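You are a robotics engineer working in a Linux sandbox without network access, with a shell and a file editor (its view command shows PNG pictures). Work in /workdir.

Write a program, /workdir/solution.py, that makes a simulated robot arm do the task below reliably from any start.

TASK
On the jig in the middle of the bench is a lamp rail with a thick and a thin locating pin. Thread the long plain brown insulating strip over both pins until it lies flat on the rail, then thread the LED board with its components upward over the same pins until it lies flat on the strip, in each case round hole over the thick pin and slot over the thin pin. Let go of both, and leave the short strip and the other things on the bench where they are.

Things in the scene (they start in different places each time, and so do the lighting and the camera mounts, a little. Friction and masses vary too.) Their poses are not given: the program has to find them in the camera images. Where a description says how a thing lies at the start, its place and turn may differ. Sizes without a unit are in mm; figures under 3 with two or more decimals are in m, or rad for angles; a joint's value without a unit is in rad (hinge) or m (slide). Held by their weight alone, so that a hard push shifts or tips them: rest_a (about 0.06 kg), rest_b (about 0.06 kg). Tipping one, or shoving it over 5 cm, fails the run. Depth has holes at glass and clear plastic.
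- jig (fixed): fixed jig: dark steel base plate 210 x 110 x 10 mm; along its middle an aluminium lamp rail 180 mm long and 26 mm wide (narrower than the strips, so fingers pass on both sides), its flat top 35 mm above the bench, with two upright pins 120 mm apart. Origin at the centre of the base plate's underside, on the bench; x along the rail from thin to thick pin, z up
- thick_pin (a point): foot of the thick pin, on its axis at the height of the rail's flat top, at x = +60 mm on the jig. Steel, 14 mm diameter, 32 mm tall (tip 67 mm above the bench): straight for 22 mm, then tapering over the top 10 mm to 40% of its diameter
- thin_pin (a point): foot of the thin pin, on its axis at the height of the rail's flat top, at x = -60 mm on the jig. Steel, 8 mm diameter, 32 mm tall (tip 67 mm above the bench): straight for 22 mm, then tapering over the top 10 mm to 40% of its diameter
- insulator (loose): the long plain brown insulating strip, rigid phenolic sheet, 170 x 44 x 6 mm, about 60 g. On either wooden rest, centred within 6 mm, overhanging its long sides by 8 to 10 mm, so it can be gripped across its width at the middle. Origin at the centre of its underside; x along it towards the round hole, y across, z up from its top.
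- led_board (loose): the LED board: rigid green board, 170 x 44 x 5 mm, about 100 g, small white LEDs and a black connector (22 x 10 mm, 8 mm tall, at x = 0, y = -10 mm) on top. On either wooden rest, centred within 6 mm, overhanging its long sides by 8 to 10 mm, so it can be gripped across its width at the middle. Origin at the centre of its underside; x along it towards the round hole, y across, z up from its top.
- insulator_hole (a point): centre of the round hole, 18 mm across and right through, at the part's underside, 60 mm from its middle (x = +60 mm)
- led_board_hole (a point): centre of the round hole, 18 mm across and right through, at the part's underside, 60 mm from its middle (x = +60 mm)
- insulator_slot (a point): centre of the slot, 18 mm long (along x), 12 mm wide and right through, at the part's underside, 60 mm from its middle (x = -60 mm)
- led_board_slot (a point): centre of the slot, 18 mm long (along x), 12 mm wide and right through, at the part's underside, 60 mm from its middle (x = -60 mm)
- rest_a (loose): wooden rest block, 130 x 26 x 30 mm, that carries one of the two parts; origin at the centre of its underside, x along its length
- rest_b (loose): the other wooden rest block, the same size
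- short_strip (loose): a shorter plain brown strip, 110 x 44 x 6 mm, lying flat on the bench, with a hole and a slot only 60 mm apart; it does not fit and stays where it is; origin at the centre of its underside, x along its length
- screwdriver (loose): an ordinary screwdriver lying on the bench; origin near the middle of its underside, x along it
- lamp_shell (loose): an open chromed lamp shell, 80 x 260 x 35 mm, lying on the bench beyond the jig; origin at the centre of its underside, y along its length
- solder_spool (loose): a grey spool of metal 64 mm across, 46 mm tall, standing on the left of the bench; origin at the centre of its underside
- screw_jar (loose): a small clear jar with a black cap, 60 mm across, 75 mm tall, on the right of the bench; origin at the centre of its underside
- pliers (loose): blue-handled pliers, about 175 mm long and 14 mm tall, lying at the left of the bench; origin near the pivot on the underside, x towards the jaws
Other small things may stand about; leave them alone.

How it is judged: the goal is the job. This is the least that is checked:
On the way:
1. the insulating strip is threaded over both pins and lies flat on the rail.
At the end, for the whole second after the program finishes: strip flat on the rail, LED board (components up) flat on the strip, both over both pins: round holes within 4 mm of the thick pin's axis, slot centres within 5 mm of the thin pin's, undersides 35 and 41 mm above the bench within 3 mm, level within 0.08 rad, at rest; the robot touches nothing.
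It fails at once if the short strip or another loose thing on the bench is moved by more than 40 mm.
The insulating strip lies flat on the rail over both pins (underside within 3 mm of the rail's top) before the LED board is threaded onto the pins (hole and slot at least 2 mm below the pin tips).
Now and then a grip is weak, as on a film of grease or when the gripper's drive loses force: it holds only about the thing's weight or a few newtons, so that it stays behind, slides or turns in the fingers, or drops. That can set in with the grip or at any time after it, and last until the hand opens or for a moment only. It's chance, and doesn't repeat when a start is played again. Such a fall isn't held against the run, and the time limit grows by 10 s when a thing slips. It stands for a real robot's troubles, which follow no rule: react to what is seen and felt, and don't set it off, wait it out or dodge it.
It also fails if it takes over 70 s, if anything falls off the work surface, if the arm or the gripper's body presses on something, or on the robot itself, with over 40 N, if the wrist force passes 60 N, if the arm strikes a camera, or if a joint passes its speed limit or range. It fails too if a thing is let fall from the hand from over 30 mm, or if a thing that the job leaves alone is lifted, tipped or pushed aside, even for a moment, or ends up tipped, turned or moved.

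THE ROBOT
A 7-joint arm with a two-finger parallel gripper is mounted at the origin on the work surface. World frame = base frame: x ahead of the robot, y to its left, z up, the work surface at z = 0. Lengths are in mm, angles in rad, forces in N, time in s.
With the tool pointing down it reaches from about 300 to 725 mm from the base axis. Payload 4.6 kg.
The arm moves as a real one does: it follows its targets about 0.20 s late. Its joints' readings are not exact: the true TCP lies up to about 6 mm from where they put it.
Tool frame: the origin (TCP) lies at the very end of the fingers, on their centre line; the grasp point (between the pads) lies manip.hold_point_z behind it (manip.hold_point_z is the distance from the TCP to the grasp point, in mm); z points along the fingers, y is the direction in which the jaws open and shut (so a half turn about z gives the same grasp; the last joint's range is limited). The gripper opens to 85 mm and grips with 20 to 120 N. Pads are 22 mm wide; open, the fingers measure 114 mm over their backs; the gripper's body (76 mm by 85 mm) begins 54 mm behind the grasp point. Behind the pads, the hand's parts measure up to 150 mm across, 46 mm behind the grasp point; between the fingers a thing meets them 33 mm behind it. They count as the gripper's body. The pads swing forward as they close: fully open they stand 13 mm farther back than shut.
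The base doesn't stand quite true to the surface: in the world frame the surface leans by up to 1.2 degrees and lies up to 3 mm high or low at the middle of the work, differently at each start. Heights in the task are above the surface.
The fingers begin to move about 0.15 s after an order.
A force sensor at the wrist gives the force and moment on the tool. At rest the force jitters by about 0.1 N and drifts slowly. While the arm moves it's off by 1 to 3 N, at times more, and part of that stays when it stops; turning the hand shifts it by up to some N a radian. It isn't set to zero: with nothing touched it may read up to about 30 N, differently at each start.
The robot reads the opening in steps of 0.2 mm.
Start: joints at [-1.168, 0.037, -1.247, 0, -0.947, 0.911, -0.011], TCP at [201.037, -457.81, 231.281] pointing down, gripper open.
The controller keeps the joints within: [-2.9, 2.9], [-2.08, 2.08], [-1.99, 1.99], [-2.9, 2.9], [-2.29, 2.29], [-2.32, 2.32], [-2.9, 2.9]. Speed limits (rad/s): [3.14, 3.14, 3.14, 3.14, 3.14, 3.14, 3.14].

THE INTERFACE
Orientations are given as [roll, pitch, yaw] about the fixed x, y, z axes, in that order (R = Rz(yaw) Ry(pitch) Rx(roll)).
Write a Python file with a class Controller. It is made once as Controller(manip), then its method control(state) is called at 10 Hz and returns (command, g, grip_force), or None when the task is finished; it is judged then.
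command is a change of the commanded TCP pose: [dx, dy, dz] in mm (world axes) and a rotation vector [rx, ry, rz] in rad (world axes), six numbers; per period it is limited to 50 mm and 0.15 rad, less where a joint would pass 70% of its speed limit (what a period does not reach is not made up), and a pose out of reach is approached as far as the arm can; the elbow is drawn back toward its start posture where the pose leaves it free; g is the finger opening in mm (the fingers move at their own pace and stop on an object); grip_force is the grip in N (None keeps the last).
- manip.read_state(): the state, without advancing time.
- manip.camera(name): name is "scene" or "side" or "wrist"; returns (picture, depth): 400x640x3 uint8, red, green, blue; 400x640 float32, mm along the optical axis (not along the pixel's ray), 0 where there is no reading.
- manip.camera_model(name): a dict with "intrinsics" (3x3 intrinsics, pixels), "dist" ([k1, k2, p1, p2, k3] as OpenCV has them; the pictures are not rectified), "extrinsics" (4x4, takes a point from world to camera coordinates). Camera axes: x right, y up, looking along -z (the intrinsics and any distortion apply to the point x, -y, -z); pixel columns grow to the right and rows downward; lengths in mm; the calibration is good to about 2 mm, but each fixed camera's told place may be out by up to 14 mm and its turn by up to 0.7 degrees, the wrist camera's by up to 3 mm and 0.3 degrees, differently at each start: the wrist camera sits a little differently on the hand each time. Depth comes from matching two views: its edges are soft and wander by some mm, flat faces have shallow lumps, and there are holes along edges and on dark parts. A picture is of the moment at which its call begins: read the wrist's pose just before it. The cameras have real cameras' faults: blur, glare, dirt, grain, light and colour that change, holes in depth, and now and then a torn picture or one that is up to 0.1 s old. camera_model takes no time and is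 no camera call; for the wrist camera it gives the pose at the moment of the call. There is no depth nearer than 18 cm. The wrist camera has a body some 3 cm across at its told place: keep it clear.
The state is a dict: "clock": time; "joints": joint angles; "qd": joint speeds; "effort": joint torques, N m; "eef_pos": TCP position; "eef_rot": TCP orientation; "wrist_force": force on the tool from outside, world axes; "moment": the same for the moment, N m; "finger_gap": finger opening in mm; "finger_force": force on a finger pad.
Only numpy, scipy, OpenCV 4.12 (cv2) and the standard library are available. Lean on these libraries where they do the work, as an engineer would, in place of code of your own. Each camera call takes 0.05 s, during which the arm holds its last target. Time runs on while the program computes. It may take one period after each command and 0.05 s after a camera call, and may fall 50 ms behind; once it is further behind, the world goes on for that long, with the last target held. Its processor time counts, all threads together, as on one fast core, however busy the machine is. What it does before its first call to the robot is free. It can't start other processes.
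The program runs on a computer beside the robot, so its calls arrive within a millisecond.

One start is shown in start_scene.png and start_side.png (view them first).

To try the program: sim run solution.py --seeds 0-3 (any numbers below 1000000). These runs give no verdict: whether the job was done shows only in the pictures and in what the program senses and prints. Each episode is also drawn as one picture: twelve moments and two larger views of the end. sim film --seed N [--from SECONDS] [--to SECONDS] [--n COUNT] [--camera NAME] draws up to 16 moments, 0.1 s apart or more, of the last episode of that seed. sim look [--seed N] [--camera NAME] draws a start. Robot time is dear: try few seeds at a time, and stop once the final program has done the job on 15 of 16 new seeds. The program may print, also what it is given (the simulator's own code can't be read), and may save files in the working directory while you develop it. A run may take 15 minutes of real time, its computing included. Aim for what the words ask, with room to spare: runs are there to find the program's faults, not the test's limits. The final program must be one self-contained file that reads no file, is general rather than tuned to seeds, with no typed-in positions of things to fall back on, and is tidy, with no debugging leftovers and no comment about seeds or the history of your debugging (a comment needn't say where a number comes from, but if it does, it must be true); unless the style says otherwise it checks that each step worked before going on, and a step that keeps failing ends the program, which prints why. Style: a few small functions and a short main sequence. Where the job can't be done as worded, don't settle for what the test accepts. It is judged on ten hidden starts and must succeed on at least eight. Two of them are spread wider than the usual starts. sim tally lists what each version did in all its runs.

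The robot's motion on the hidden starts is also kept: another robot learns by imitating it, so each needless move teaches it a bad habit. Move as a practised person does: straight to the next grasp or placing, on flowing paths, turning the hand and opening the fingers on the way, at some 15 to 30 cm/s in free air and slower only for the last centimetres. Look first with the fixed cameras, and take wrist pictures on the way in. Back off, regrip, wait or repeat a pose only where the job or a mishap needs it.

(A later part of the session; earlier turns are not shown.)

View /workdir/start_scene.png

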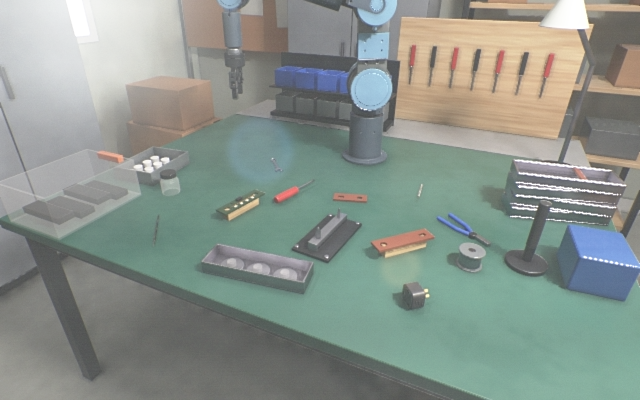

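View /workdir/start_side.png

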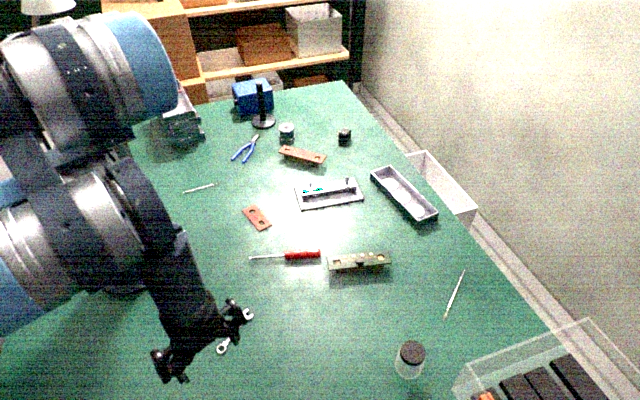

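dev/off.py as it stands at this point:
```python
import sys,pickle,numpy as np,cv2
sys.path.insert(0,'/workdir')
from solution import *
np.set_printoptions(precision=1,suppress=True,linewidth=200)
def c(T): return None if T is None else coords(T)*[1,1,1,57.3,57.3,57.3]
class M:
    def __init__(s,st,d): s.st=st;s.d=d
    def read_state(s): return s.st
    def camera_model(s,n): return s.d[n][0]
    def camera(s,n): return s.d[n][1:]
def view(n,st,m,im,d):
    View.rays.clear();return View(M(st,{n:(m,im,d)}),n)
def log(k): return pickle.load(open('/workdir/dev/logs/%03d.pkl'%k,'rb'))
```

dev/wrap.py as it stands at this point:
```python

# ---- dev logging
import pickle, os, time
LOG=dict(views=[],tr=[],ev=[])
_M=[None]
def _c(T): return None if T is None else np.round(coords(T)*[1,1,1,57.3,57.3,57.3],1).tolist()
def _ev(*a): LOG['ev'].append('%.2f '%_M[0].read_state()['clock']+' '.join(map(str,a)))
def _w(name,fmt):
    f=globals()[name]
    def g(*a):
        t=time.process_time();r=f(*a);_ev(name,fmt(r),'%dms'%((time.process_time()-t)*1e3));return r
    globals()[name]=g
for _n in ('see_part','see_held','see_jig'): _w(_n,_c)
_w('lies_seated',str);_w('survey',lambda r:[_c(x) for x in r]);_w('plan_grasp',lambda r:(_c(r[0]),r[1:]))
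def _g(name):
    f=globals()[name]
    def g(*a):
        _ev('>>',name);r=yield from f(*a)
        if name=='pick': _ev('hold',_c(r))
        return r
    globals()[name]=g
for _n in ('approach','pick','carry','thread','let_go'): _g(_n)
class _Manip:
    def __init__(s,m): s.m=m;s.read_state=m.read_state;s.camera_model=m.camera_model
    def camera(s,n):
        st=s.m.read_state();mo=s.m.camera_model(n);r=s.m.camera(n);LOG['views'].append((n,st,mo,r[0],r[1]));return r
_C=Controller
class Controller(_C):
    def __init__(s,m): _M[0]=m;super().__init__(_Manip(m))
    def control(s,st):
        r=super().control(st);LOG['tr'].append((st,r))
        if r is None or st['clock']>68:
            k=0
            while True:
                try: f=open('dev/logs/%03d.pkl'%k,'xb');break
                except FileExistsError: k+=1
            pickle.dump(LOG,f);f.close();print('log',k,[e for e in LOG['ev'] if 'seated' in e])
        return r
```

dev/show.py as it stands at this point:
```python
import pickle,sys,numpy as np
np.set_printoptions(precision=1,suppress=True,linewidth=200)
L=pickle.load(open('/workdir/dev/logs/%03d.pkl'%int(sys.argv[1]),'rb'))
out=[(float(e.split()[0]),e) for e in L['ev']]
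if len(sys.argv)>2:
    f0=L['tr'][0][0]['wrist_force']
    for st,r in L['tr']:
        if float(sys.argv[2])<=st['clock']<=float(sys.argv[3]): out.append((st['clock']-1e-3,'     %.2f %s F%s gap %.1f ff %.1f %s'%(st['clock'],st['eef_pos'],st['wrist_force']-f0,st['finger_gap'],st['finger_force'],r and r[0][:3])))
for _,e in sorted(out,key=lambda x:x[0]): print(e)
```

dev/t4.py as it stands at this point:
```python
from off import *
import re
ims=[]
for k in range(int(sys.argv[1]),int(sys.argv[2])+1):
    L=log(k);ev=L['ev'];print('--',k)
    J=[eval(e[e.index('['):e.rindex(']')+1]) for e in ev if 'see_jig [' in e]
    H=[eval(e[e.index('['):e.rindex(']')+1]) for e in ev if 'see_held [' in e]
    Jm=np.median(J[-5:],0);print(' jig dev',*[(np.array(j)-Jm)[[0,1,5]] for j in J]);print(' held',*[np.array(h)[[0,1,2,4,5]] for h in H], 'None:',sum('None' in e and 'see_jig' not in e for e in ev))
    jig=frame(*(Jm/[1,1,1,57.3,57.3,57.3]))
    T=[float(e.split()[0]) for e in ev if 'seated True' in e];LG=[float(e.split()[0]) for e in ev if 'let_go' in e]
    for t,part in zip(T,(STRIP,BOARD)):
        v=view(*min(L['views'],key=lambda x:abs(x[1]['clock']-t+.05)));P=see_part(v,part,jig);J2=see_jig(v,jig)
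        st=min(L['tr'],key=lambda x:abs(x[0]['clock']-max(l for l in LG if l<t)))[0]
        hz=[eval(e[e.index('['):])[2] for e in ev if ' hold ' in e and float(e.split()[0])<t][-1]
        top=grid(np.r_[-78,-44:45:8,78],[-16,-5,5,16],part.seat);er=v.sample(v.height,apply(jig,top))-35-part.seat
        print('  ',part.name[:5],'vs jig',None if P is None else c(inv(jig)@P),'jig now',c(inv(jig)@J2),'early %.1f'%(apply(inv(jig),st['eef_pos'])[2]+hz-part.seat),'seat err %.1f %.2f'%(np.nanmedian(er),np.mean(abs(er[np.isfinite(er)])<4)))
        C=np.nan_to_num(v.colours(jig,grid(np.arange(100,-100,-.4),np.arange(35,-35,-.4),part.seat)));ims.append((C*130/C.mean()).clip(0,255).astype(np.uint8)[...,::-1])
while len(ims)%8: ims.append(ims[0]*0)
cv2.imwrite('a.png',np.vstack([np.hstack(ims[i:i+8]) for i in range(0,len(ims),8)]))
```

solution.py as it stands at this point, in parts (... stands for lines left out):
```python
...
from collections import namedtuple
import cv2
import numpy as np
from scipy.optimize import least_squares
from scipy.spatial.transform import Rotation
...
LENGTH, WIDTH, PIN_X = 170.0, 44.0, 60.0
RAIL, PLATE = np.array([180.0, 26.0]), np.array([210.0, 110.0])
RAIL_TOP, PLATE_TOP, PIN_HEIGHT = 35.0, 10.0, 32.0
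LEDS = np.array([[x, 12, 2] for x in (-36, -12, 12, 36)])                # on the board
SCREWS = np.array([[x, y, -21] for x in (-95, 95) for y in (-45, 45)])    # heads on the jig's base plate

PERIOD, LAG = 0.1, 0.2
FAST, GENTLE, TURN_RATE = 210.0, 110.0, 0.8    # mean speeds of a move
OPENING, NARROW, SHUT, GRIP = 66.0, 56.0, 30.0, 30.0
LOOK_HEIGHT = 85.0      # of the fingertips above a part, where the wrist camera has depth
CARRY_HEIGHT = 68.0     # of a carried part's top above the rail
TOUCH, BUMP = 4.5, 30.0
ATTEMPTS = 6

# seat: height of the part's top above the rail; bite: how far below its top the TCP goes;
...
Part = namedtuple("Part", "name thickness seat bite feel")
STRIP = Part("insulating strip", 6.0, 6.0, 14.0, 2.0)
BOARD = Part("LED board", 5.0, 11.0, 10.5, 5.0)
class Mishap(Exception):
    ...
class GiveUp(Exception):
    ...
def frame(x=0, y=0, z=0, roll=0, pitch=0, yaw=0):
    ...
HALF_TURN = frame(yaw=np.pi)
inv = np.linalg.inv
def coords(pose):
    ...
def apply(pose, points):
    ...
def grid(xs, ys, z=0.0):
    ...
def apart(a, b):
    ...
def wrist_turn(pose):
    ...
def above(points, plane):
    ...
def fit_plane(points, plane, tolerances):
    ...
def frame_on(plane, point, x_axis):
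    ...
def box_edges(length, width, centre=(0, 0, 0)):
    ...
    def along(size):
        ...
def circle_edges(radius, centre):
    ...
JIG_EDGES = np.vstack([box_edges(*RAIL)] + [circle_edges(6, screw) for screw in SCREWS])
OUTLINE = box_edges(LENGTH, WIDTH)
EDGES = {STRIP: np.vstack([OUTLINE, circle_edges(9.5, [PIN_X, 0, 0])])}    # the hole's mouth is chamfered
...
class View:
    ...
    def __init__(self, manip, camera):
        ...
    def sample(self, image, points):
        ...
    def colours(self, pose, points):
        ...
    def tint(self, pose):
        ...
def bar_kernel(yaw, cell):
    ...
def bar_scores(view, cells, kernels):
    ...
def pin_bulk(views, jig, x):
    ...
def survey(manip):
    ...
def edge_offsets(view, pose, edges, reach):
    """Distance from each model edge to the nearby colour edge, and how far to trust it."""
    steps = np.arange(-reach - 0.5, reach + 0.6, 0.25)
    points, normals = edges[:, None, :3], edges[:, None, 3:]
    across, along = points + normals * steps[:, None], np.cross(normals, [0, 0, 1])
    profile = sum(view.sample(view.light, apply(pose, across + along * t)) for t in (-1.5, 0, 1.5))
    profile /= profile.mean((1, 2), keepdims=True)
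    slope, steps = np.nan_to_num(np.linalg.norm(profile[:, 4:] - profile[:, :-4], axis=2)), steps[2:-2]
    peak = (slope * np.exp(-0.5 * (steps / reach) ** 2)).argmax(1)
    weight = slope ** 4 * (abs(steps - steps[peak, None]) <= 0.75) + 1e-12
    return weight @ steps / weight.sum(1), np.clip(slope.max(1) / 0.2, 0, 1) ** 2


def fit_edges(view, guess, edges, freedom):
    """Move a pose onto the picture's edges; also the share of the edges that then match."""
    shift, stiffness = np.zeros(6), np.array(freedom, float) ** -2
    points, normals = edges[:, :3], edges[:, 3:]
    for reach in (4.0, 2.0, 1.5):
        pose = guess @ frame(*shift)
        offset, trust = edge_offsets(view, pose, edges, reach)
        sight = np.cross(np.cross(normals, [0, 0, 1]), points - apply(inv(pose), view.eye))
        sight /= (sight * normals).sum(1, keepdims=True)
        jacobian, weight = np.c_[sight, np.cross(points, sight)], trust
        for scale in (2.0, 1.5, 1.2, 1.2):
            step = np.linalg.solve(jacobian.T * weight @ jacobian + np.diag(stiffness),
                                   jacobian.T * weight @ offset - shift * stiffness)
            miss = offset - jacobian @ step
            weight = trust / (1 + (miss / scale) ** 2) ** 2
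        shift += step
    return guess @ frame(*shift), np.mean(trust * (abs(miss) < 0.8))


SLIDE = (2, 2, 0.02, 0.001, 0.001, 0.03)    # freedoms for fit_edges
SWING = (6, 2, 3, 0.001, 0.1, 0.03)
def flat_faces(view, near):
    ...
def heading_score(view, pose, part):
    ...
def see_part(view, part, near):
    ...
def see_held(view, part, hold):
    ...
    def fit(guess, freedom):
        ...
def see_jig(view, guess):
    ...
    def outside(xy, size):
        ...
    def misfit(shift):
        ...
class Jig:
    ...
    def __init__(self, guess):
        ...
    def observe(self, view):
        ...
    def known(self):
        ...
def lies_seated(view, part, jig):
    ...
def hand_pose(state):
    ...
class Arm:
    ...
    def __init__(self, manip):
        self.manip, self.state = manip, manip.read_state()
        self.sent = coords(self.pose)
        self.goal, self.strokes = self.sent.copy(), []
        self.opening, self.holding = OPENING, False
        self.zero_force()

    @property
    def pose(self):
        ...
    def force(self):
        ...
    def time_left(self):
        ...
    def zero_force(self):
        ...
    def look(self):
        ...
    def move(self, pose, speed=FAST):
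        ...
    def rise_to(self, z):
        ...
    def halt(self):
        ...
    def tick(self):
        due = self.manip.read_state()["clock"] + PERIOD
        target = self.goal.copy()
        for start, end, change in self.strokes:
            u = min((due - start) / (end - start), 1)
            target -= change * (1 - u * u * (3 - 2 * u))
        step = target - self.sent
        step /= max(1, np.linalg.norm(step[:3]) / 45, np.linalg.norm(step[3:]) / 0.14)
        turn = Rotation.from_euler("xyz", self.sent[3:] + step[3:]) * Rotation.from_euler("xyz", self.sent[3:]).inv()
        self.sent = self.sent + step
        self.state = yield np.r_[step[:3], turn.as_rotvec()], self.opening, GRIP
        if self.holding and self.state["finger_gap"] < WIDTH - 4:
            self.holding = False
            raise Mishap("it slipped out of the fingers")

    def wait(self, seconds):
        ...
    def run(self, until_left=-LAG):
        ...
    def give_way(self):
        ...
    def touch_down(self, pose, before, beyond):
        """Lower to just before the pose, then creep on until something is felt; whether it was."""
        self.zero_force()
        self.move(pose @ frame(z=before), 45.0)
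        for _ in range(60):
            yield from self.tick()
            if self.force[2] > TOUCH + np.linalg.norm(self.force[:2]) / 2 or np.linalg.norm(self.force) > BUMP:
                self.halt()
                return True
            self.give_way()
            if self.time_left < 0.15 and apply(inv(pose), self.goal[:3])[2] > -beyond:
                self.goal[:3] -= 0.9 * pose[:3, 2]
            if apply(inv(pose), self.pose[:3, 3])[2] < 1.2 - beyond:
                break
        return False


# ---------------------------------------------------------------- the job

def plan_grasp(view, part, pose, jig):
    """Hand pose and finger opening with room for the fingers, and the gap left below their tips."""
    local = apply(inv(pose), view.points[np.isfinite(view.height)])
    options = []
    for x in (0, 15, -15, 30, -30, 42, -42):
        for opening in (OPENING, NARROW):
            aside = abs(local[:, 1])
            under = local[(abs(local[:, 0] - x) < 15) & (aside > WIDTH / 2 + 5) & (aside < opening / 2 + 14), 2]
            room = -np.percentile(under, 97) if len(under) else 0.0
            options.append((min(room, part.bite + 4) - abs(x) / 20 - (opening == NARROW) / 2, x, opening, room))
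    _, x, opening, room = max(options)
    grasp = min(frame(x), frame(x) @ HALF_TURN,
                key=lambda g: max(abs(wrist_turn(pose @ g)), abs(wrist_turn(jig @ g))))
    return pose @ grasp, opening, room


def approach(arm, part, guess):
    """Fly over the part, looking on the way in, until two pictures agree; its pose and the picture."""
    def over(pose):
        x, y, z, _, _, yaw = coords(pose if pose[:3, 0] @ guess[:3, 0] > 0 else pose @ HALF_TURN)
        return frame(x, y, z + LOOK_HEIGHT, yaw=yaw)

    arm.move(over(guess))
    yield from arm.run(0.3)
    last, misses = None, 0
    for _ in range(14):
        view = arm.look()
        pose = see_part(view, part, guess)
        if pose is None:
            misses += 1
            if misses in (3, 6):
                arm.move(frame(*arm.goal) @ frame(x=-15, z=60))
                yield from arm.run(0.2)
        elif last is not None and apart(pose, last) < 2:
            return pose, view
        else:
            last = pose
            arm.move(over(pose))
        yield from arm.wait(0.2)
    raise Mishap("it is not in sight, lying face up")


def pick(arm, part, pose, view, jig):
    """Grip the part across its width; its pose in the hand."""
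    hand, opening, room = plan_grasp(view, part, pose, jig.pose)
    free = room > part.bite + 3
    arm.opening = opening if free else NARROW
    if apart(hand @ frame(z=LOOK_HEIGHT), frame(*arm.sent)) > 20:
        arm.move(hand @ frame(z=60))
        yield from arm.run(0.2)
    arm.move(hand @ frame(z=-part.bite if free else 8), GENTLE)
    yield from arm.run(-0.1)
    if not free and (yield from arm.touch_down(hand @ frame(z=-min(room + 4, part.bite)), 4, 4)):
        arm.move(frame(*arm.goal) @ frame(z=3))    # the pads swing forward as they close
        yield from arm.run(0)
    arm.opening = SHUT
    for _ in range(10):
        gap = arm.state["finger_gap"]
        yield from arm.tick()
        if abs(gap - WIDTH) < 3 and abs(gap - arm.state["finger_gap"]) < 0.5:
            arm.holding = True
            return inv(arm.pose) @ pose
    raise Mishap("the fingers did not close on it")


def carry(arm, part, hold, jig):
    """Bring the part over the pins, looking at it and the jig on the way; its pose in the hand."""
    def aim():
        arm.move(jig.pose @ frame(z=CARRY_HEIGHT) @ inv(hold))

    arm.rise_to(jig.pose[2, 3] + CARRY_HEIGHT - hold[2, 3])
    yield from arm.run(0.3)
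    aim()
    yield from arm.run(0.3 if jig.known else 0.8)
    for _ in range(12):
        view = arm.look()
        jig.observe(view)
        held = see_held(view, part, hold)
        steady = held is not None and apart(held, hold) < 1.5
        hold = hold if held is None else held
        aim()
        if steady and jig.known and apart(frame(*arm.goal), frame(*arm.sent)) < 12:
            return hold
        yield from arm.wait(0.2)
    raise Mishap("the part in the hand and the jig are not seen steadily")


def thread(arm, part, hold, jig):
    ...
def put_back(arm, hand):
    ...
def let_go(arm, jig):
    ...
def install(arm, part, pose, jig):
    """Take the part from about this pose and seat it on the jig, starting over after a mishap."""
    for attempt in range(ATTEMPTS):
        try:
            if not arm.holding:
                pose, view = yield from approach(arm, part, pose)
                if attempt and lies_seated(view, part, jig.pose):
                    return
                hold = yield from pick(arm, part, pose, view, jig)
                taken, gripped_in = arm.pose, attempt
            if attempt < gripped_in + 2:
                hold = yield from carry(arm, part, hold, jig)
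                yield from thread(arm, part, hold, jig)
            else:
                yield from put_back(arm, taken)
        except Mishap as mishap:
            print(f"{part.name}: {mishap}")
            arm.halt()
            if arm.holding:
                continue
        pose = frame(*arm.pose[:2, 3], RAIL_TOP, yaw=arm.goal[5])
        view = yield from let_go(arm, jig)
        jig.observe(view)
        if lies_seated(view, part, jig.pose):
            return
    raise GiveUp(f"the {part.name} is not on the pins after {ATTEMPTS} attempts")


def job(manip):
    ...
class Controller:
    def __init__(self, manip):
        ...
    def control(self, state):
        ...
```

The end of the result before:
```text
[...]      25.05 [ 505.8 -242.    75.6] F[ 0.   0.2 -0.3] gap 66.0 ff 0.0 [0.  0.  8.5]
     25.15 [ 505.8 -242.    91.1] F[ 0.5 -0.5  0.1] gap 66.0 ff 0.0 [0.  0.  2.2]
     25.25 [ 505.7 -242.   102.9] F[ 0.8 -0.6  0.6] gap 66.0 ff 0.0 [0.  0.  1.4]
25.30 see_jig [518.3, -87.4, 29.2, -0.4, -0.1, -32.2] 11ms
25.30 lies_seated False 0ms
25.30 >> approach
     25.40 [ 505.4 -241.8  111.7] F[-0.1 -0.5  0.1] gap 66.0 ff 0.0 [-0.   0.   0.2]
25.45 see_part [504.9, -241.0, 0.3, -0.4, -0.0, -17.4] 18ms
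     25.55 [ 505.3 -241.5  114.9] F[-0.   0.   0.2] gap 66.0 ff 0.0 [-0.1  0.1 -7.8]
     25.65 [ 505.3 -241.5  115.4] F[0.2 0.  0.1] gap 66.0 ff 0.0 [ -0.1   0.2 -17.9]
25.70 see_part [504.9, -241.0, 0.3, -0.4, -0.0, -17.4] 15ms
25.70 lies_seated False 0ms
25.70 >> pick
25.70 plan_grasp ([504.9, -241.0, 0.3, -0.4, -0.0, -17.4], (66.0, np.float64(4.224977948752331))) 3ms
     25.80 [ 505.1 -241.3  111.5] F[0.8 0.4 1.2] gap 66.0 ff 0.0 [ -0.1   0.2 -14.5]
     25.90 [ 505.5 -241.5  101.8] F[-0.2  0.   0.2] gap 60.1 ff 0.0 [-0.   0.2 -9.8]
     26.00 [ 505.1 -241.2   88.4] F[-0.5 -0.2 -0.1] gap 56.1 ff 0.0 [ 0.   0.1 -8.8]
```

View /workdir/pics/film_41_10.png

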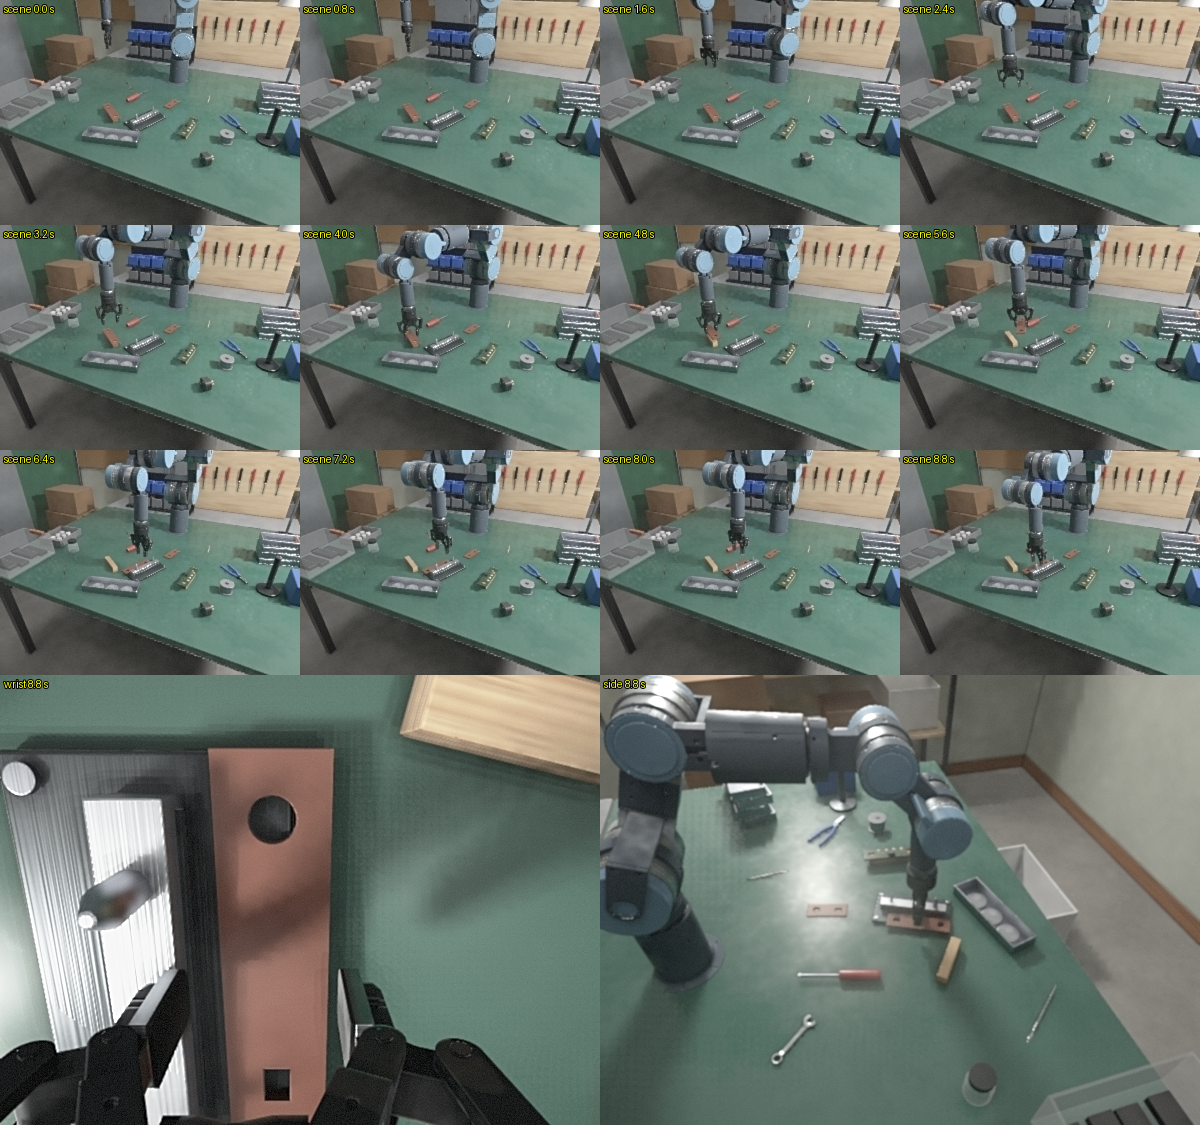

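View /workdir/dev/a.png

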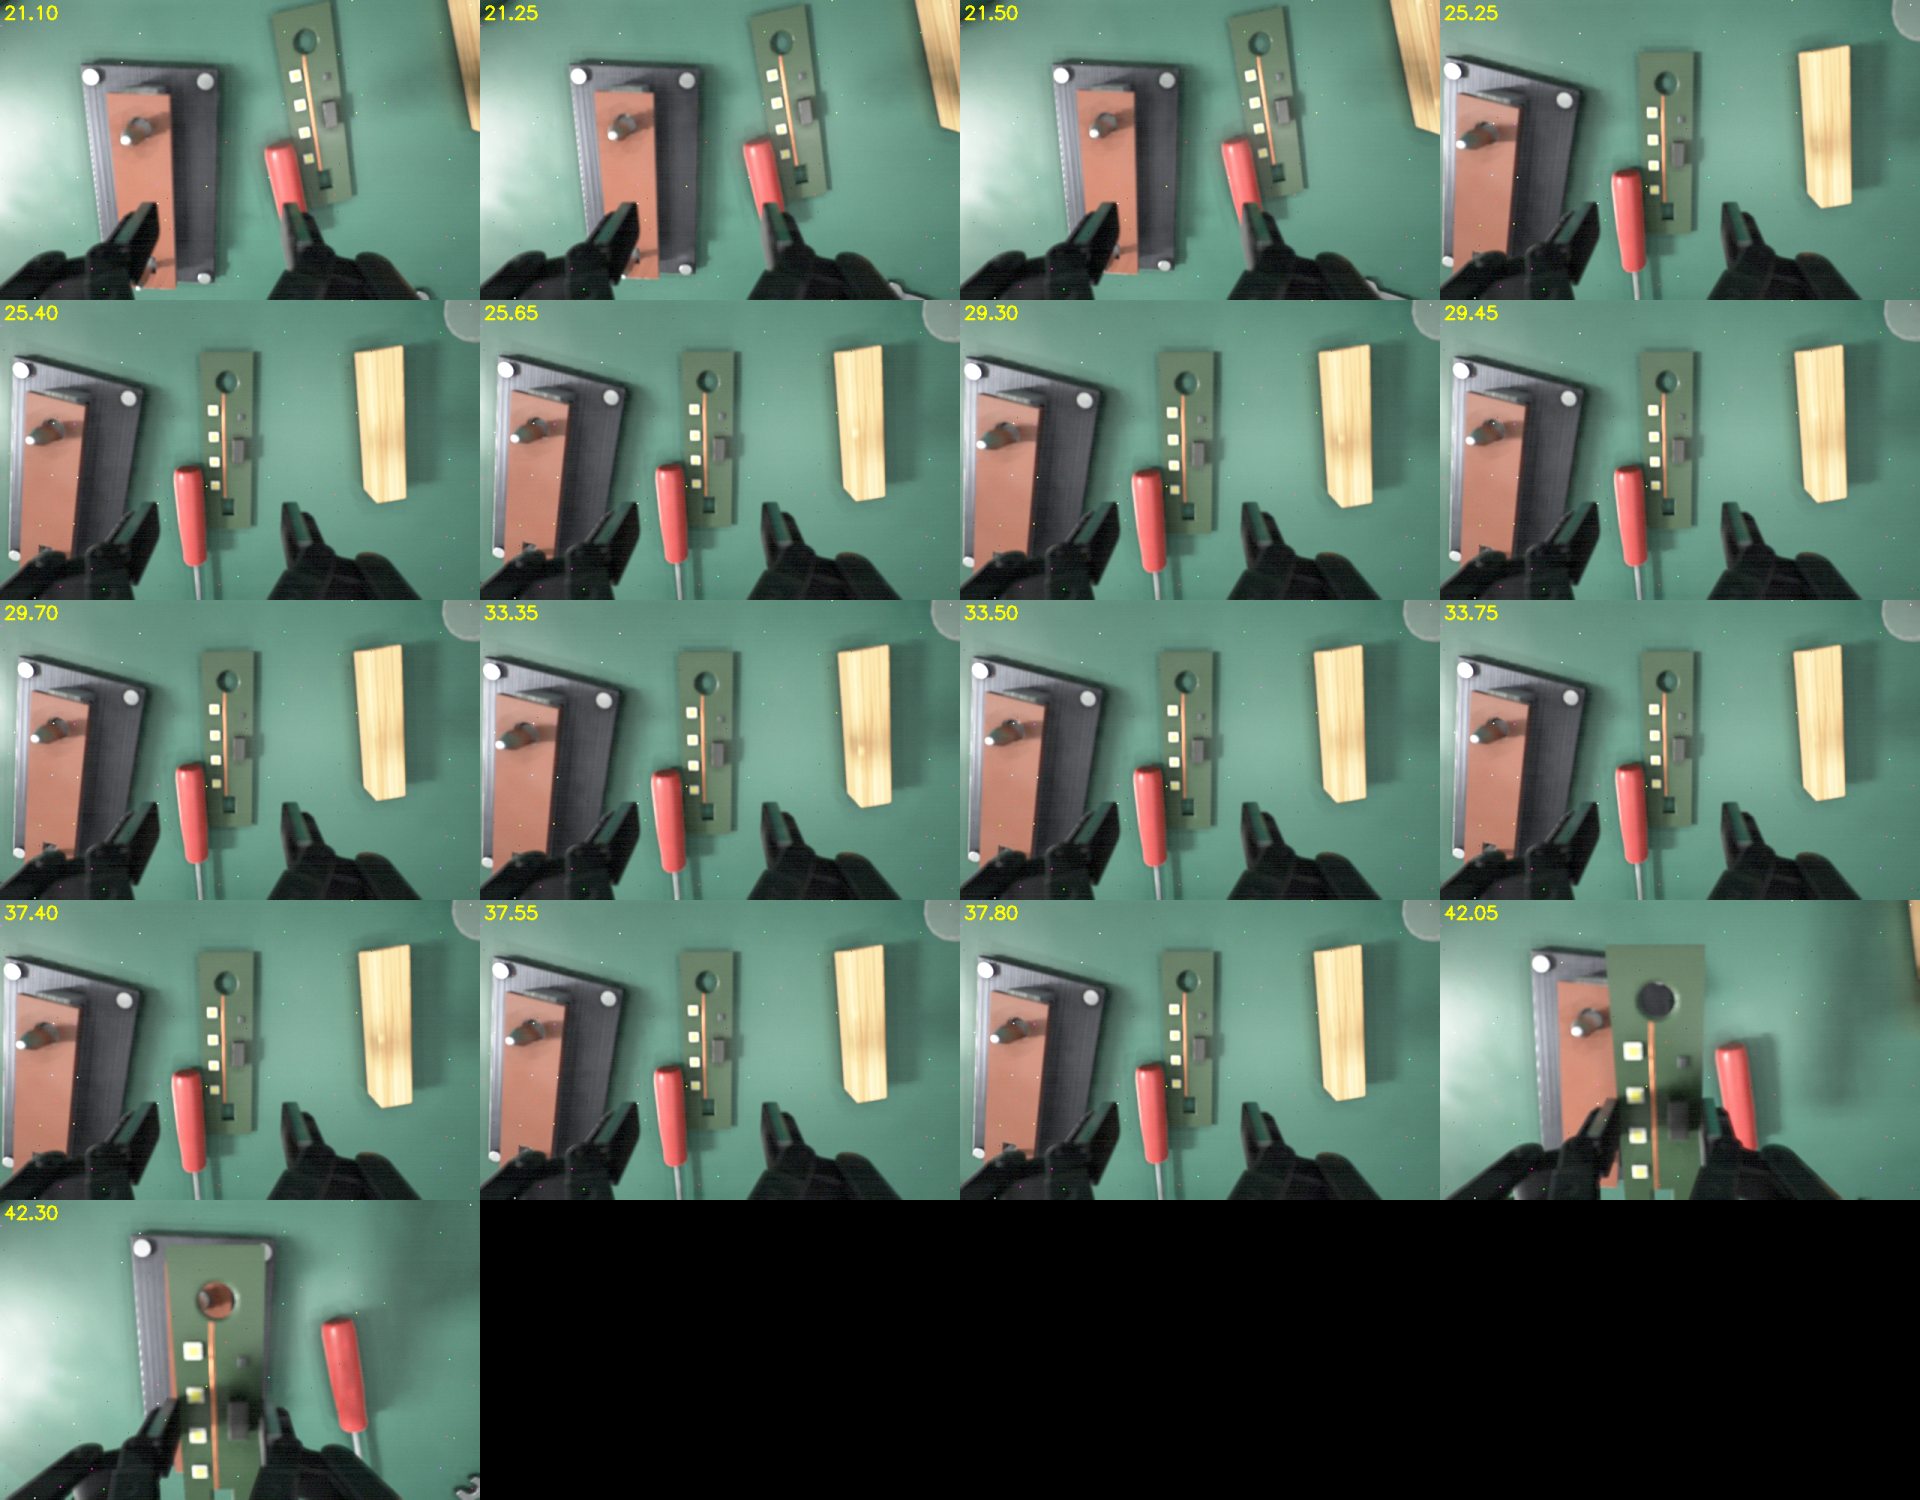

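```bash
cd /workdir/dev; cat > t6.py <<'E'
from off import *
import itertools
for k in range(int(sys.argv[1]),int(sys.argv[2])+1):
    L=log(k);o=[]
    for h,g in itertools.groupby(L['tr'],lambda x:x[1] is not None and x[1][1]<35):
        g=list(g)
        if h and len(g)>5: o.append('%.1f: '%g[0][0]['clock']+' '.join('%d'%s['finger_force'] for s,_ in g[3::3])+' gap %.1f'%g[min(8,len(g)-1)][0]['finger_gap'])
    print(k,' | '.join(o))
E
python3 t6.py 0 11; python3 show.py 11 18 19 | awk '$1>18 && $1<19.1'; sim tally
```

```text
0 2.9: 0 37 40 40 40 40 40 40 40 40 40 40 40 gap 42.7 | 10.4: 0 38 40 40 40 40 40 40 40 40 40 gap 42.5
1 3.4: 0 28 30 30 30 30 30 30 30 30 30 gap 43.0 | 10.8: 0 29 30 30 30 30 30 30 30 30 30 31 gap 42.9
2 3.3: 0 28 30 30 30 30 30 30 30 30 30 30 gap 43.0 | 10.8: 0 28 30 30 30 30 30 30 30 30 30 30 30 gap 42.9
3 5.4: 0 29 30 30 30 30 30 30 30 30 30 30 30 gap 43.0 | 13.7: 0 29 30 30 30 30 30 30 30 30 30 30 31 gap 42.9
4 3.3: 0 28 30 30 30 30 30 30 30 30 30 30 30 30 gap 43.0 | 12.9: 0 29 30 30 30 30 30 30 30 30 30 30 30 30 30 gap 42.9
5 5.2: 0 28 30 30 30 30 30 30 30 30 30 30 gap 43.0 | 13.2: 0 28 30 30 30 30 30 30 30 30 30 30 30 30 gap 42.7
6 3.2: 0 28 30 30 30 30 30 30 30 30 30 30 30 30 gap 43.0 | 11.9: 0 28 30 30 30 30 30 30 30 30 30 30 30 gap 42.9
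7 5.4: 0 28 30 30 30 30 30 30 30 30 30 30 30 gap 43.0 | 13.5: 0 28 30 30 30 30 30 30 30 30 30 30 30 32 gap 42.9
8 5.4: 0 28 30 30 30 30 30 30 30 30 30 30 30 gap 43.0 | 14.2: 0 28 30 30 30 30 30 30 30 30 30 30 30 30 30 gap 42.9
9 3.6: 0 28 30 30 30 30 30 0 gap 43.0 | 10.8: 0 28 30 0 0 gap 42.9 | 14.9: 0 28 30 30 30 30 30 30 30 30 30 30 30 30 33 gap 42.9
10 3.4: 0 28 30 30 30 30 30 0 gap 43.0 | 9.6: 0 28 30 0 gap 42.9 | 13.6: 0 29 30 30 30 30 30 30 30 30 30 30 30 gap 42.9
11 4.9: 0 28 30 30 0 gap 43.0 | 10.3: 27 30 30 30 30 30 30 30 30 30 30 30 30 gap 42.4 | 18.2: 0 16 14 14 14 0 0 gap 43.5 | 40.2: 30 30 30 30 30 30 30 30 30 30 30 30 gap 42.7
     18.10 [ 487.8 -375.    31.2] F[-0.3 -0.2 -0.3] gap 66.0 ff 0.0 [0. 0. 0.]
     18.20 [ 487.8 -374.9   25. ] F[ 0.2  0.1 -0.6] gap 66.0 ff 0.0 [0. 0. 0.]
     18.30 [ 488.  -375.    22.4] F[0.3 0.  0. ] gap 66.0 ff 0.0 [0. 0. 0.]
     18.40 [ 488.1 -375.    21.4] F[ 0.6  0.1 -0.1] gap 60.1 ff 0.0 [0. 0. 0.]
     18.50 [ 488.2 -375.    21. ] F[0.6 0.1 0.1] gap 45.5 ff 0.0 [0. 0. 0.]
     18.60 [ 488.2 -375.1   21.1] F[-1.2  1.3 15.9] gap 43.0 ff 28.8 [0. 0. 0.]
     18.70 [ 488.3 -375.1   21.1] F[-2.2  1.8 16.4] gap 43.0 ff 28.8 [0.  0.  3.5]
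18.70 hold [-0.3, 0.4, 9.7, 0.0, 0.1, 0.0]
18.70 >> carry
     18.80 [ 488.4 -375.2   20.9] F[ 0.1  0.3 -0.9] gap 43.4 ff 17.0 [0.  0.  9.2]
     18.90 [ 488.1 -374.9   21.4] F[ 0.5 -0.  -1. ] gap 43.5 ff 14.6 [ 0.   0.  12.7]
     19.00 [ 487.6 -374.6   26.7] F[ 0.3 -0.1 -1.6] gap 43.5 ff 14.4 [ 0.  0. 14.]
version 1, dev/cap.py: 1 runs, on seeds 0; peak wrist force 0 N, highest fall 0 mm, largest shift of a thing to be left alone 0 mm
version 2, dev/cap.py: 23 runs, on seeds 1-23; peak wrist force 0 N, highest fall 0 mm, largest shift of a thing to be left alone 0 mm
version 3, dev/probe.py: 4 runs, on seeds 0,4-6; peak wrist force 1 N, highest fall 0 mm, largest shift of a thing to be left alone 0 mm
version 4, dev/run.py: 1 runs, on seeds 1; peak wrist force 27 N, highest fall 0 mm, largest shift of a thing to be left alone 0 mm
version 5, dev/run.py: 8 runs, on seeds 2-9; peak wrist force 24 N, highest fall 0 mm, largest shift of a thing to be left alone 0 mm
version 6, dev/run.py: 4 runs, on seeds 10-13; peak wrist force 60 N, highest fall 63 mm, largest shift of a thing to be left alone 30 mm
The program as it stands hasn't run.
```

```bash
cd /workdir; python3 - <<'E'
s=open('solution.py').read()
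def rep(a,b):
    global s
    assert s.count(a)==1,a
    s=s.replace(a,b)
a=s.index('def plan_grasp(');b=s.index('def approach(')
s=s[:a]+'''def finger_room(points, x, opening):
    """How far below a part's top the fingertips can go, given points around it in its frame."""
    aside = abs(points[:, 1])
    near = (abs(points[:, 0] - x) < 16) & (aside > WIDTH / 2 + 5) & (aside < opening / 2 + 36)
    finger = np.interp(aside[near] - opening / 2, [10, 11, 15, 34], [0, 14, 18, 50])    # flares upward
    room = np.sort(finger - points[near, 2])
    return room[8] if len(room) > 100 else 0.0


def plan_grasp(view, part, pose, jig):
    """The most central grasp with room for the fingers: its pose, the opening and that room."""
    points = apply(inv(pose), view.points[np.isfinite(view.height)])
    points = points[(abs(points[:, :2]) < 80).all(1)]
    options = [(finger_room(points, x, opening), x, opening)
               for x in (0, 15, -15, 30, -30, 45, -45, 60, -60) for opening in (OPENING, 56, 50)]
    room, x, opening = max(options, key=lambda o: min(o[0], part.bite + 1) - abs(o[1]) / 15 + o[2] / 20)
    if room < 2.5:
        raise Mishap("there is no room for the fingers beside it")
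    grasp = min(frame(x), frame(x) @ HALF_TURN,
                key=lambda g: max(abs(wrist_turn(pose @ g)), abs(wrist_turn(jig @ g))))
    return pose @ grasp, opening, room


'''+s[b:]
a=s.index('    hand, opening, room = plan_grasp');b=s.index('def carry(')
s=s[:a]+'''    hand, arm.opening, room = plan_grasp(view, part, pose, jig.pose)
    hand = hand @ frame(y=-arm.jaw_centre)
    if apart(hand @ frame(z=LOOK_HEIGHT), frame(*arm.sent)) > 20:
        arm.move(hand @ frame(z=60))
        yield from arm.run(0.1)
    if room > 9:
        arm.move(hand @ frame(z=-min(part.bite, room - 1)), GENTLE)
        yield from arm.run(-0.1)
    else:
        arm.move(hand @ frame(z=8), GENTLE)
        yield from arm.run(0)
        if (yield from arm.touch_down(hand @ frame(z=-room - 4), 6, 4)):
            arm.move(frame(*arm.goal) @ frame(z=1 + (arm.opening - WIDTH) / 6))    # closing pads swing forward
            yield from arm.wait(0.4)
    arm.opening = SHUT
    for _ in range(10):
        gap = arm.state["finger_gap"]
        yield from arm.tick()
        if abs(gap - WIDTH) < 3 and abs(gap - arm.state["finger_gap"]) < 0.5:
            arm.holding = True
            hold = see_held(arm.look(), part, frame(y=arm.jaw_centre) @ inv(arm.pose) @ hand @ inv(hand) @ pose)
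            return hold
    raise Mishap("the fingers did not close on it")


'''+s[b:]
rep('''            hold = see_held(arm.look(), part, frame(y=arm.jaw_centre) @ inv(arm.pose) @ hand @ inv(hand) @ pose)
            return hold
''','''            hold = see_held(arm.look(), part, inv(arm.pose) @ pose)
            if hold is None:
                return inv(arm.pose) @ pose
            arm.jaw_centre = np.clip(hold[1, 3], -4, 4)
            return hold
''')
rep("OPENING, NARROW, SHUT, GRIP = 66.0, 56.0, 30.0, 30.0","OPENING, SHUT, GRIP = 66.0, 30.0, 30.0")
rep('''        self.zero_force()

    @property
    def pose''','''        self.jaw_centre = 0.0    # y at which the wrist camera sees a gripped part
        self.zero_force()

    @property
    def pose''')
rep("elif last is not None and apart(pose, last) < 2:","elif last is not None and apart(pose, last) < 2 and np.hypot(*(pose - view.hand)[:2, 3]) < 40:")
rep('''            self.holding = False
            raise''','''            self.holding, self.strokes = False, []
            self.goal = np.r_[self.sent[:2], max(self.sent[2], self.pose[2, 3]), self.sent[3:]]
            raise''')
rep('''BUMP:
                raise''','''BUMP:
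                self.halt()
                raise''')
rep('''            arm.halt()
            if arm.holding''','''            if arm.holding''')
rep("0.9 * pose[:3, 2]","0.8 * pose[:3, 2]")
rep('''    slope, steps = np.nan_to_num(np.linalg.norm(profile[:, 4:] - profile[:, :-4], axis=2)), steps[2:-2]
''','''    inside = np.isfinite(profile).all((1, 2))
    slope, steps = np.nan_to_num(np.linalg.norm(profile[:, 4:] - profile[:, :-4], axis=2)), steps[2:-2]
''')
rep("np.clip(slope.max(1) / 0.2, 0, 1) ** 2","np.clip(slope.max(1) / 0.2, 0, 1) ** 2, inside")
rep("and how far to trust it.","its trust, and whether it is in the picture.")
rep("offset, trust = edge_offsets","offset, trust, inside = edge_offsets")
rep("np.mean(trust * (abs(miss) < 0.8))","trust @ (abs(miss) < 0.8) / max(inside.sum(), len(edges) / 3)")
rep("also the share of the edges that then match","also the share of those in the picture that then match")
open('solution.py','w').write(s)
s=open('dev/wrap.py').read()
a=s.index("        if r is None or st['clock']>68");
s=s[:a]+'''        if not hasattr(s,'f'):
            k=0
            while True:
                try: s.f=open('dev/logs/%03d.pkl'%k,'xb');break
                except FileExistsError: k+=1
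            print('log',k);s.n={k:0 for k in LOG}
        pickle.dump({k:LOG[k][s.n[k]:] for k in LOG},s.f);s.f.flush();s.n={k:len(LOG[k]) for k in LOG}
        if r is None: print([e.split()[0] for e in LOG['ev'] if 'seated True' in e])
        return r
'''
open('dev/wrap.py','w').write(s)
open('dev/ld.py','w').write('''import pickle
def log(k):
    L=dict(views=[],tr=[],ev=[]);f=open('/workdir/dev/logs/%03d.pkl'%int(k),'rb')
    while True:
        try: d=pickle.load(f)
        except EOFError: return L
        for n in L: L[n]+=d[n]
''')
E
cd dev; sed -i "s/^L=pickle.load.*/from ld import log;L=log(sys.argv[1])/" show.py views.py; sed -i "s/^def log.*/from ld import log/" off.py
cat > t7.py <<'E'
from off import *
import solution as S
for k in range(1,9):
    L=log(k);o=[]
    for e in L['ev']:
        if 'see_held [' in e:
            t=float(e.split()[0]);h=np.array(eval(e[e.index('['):e.rindex(']')+1]));H=frame(*(h/[1,1,1,57.3,57.3,57.3]));part=STRIP if h[2]>11 else BOARD
            v=view(*min(L['views'],key=lambda x:abs(x[1]['clock']-t+.05)))
            o.append('%.2f/%.2f/%.2f'%(fit_edges(v,v.hand@H,EDGES[part],SLIDE)[1],fit_edges(v,v.hand@frame(pitch=.2)@H,EDGES[part],SLIDE)[1],fit_edges(v,v.hand@frame(x=12)@H,EDGES[part],SLIDE)[1]))
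            if e is [x for x in L['ev'] if 'see_held [' in x][-1] or len(o)==1:
                print('   ',part.name[:3],*[None if r is None else round(apart(r,H),1) for r in [see_held(v,part,D@H) for D in (frame(pitch=.1),frame(pitch=.2),frame(pitch=-.35),frame(x=5),frame(x=-8),frame(x=15),frame(z=4))]])
    print(k,*o)
    J=[eval(e[e.index('['):e.rindex(']')+1]) for e in L['ev'] if 'see_jig [' in e];jig=frame(*(np.median(J,0)/[1,1,1,57.3,57.3,57.3]))
    R=[see_jig(view(*x),jig@frame(8,-8,yaw=.05)) for x in L['views'][2:]]
    print('  jig',*[c(inv(jig)@r)[[0,1,5]] for r in R if r is not None])
E
python3 t7.py
```

```text
    ins 1.8 1.6 2.7 0.2 5.2 17.1 4.1
    LED 1.6 1.5 1.8 0.1 3.6 28.5 4.2
1 0.85/0.56/0.65 0.80/0.56/0.61 0.78/0.40/0.62 0.75/0.48/0.52 0.74/0.60/0.64 0.74/0.43/0.39 0.83/0.53/0.41
  jig [-1.2 -0.4  0.5] [-1.  -0.9  0.7] [-0.3  0.4  0. ] [-0.1  0.3  0.2] [ 0.7  0.4 -0.2] [ 1.   0.4 -0.3] [ 1.5  0.6 -0.1] [ 1.4  0.3 -0.2] [ 1.8 -0.7 -0.4] [ 1.1  0.2 -0.3]
    ins 2.3 3.0 18.6 0.1 2.0 17.0 4.2
    LED 1.4 1.4 1.9 0.3 4.7 16.1 4.4
2 0.80/0.53/0.61 0.74/0.56/0.57 0.80/0.41/0.52 0.78/0.62/0.70 0.76/0.42/0.42 0.86/0.54/0.43
  jig [-0.9  0.8 -0.5] [-1.1 -0.  -0.5] [-1.1  0.6  0.5] [0.4 0.5 0.3] [-0.3  0.8 -0.1] [-0.6 -0.2 -0.6] [-0.5 -0.9 -1.3] [-0.8 -1.4 -0.4] [-0.7 -0.2 -0.6]
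    ins 1.7 1.5 2.0 0.1 1.1 16.7 4.0
    LED 6.0 0.8 0.9 0.1 9.1 14.9 4.3
3 0.88/0.46/0.63 0.89/0.45/0.64 0.86/0.44/0.64 0.89/0.49/0.62 0.80/0.48/0.44 0.82/0.54/0.63
  jig [ 0.3  0.1 -0.3] [-0.7  0.7 -0.5] [-0.2  1.5  0.2] [-1.   2.8  0.1] [-0.4  1.4  0.2]
    ins 2.2 2.4 18.1 0.1 4.2 16.9 4.1
    LED 1.3 1.2 1.5 0.2 3.1 14.7 4.4
4 0.80/0.58/0.60 0.77/0.59/0.56 0.75/0.46/0.54 0.69/0.64/0.49 0.83/0.49/0.66 0.86/0.62/0.63 0.82/0.41/0.72 0.88/0.43/0.44 0.91/0.49/0.48
  jig [-0.   0.8 -0.4] [ 0.2 -0.8 -0.5] [ 1.7 -7.2 -0. ] [-0.1  0.7 -0.4]
    ins 1.4 2.7 17.4 0.1 5.7 16.8 4.1
    LED 1.2 1.1 1.6 0.2 9.1 15.2 4.6
5 0.75/0.44/0.66 0.63/0.51/0.69 0.66/0.58/0.70 0.86/0.41/0.56 0.84/0.52/0.55 0.74/0.45/0.58
  jig [0.3 0.  0.7] [-0.1 -0.   0.3] [-0.1  0.  -0.1] [-0.2  0.5  0.3] [-0.6  0.6  0.9] [-0.9  1.5  1.3] [-1.   1.2  1. ] [-0.7  0.6  0.9]
    ins 2.3 2.2 2.7 0.1 2.2 17.0 4.1
    LED 6.2 0.9 0.9 5.7 2.8 15.1 4.2
6 0.77/0.57/0.59 0.77/0.60/0.57 0.77/0.43/0.57 0.72/0.67/0.63 0.80/0.60/0.70 0.79/0.65/0.68 0.79/0.40/0.49 0.90/0.46/0.55
  jig [-2.5  0.4  0.7] [-0.8  0.4  0.4] [-0.4  1.2 -0.5] [-0.1 -0.1 -0.4] [-0.2 -0.4 -0.3] [ 0.2 -0.1 -0.5] [ 0.7 -1.1 -0.4] [ 0.2 -0.1 -0.5]
    ins 2.9 5.2 3.2 0.4 1.7 16.9 4.0
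    LED 2.6 2.4 2.6 0.3 9.1 14.3 4.4
7 0.71/0.56/0.50 0.66/0.60/0.47 0.69/0.59/0.52 0.78/0.49/0.57 0.76/0.53/0.36 0.75/0.45/0.38
  jig [-0.1 -0.4 -0.6] [ 0.6  0.1 -0.3] [ 0.6  0.4 -0.4] [ 0.1 -0.2  0.2] [0.3 0.1 0.8] [0.8 2.3 1.1] [0.5 1.  0.9] [0.2 0.1 0.8]
    ins 6.2 3.1 2.3 0.1 1.3 17.0 4.1
    LED 6.1 0.7 1.6 5.9 11.5 15.5 4.2
8 0.83/0.56/0.55 0.76/0.49/0.54 0.80/0.48/0.53 0.83/0.49/0.63 0.77/0.43/0.45 0.80/0.43/0.49
  jig [ 0.   0.2 -0.3] [ 0.3 -0.3  0.1] [ 0.2 -0.2  0.4] [ 0.4 -0.2  1.3] [0.6 0.4 1.3] [ 0.5 -0.2  1.2]
```

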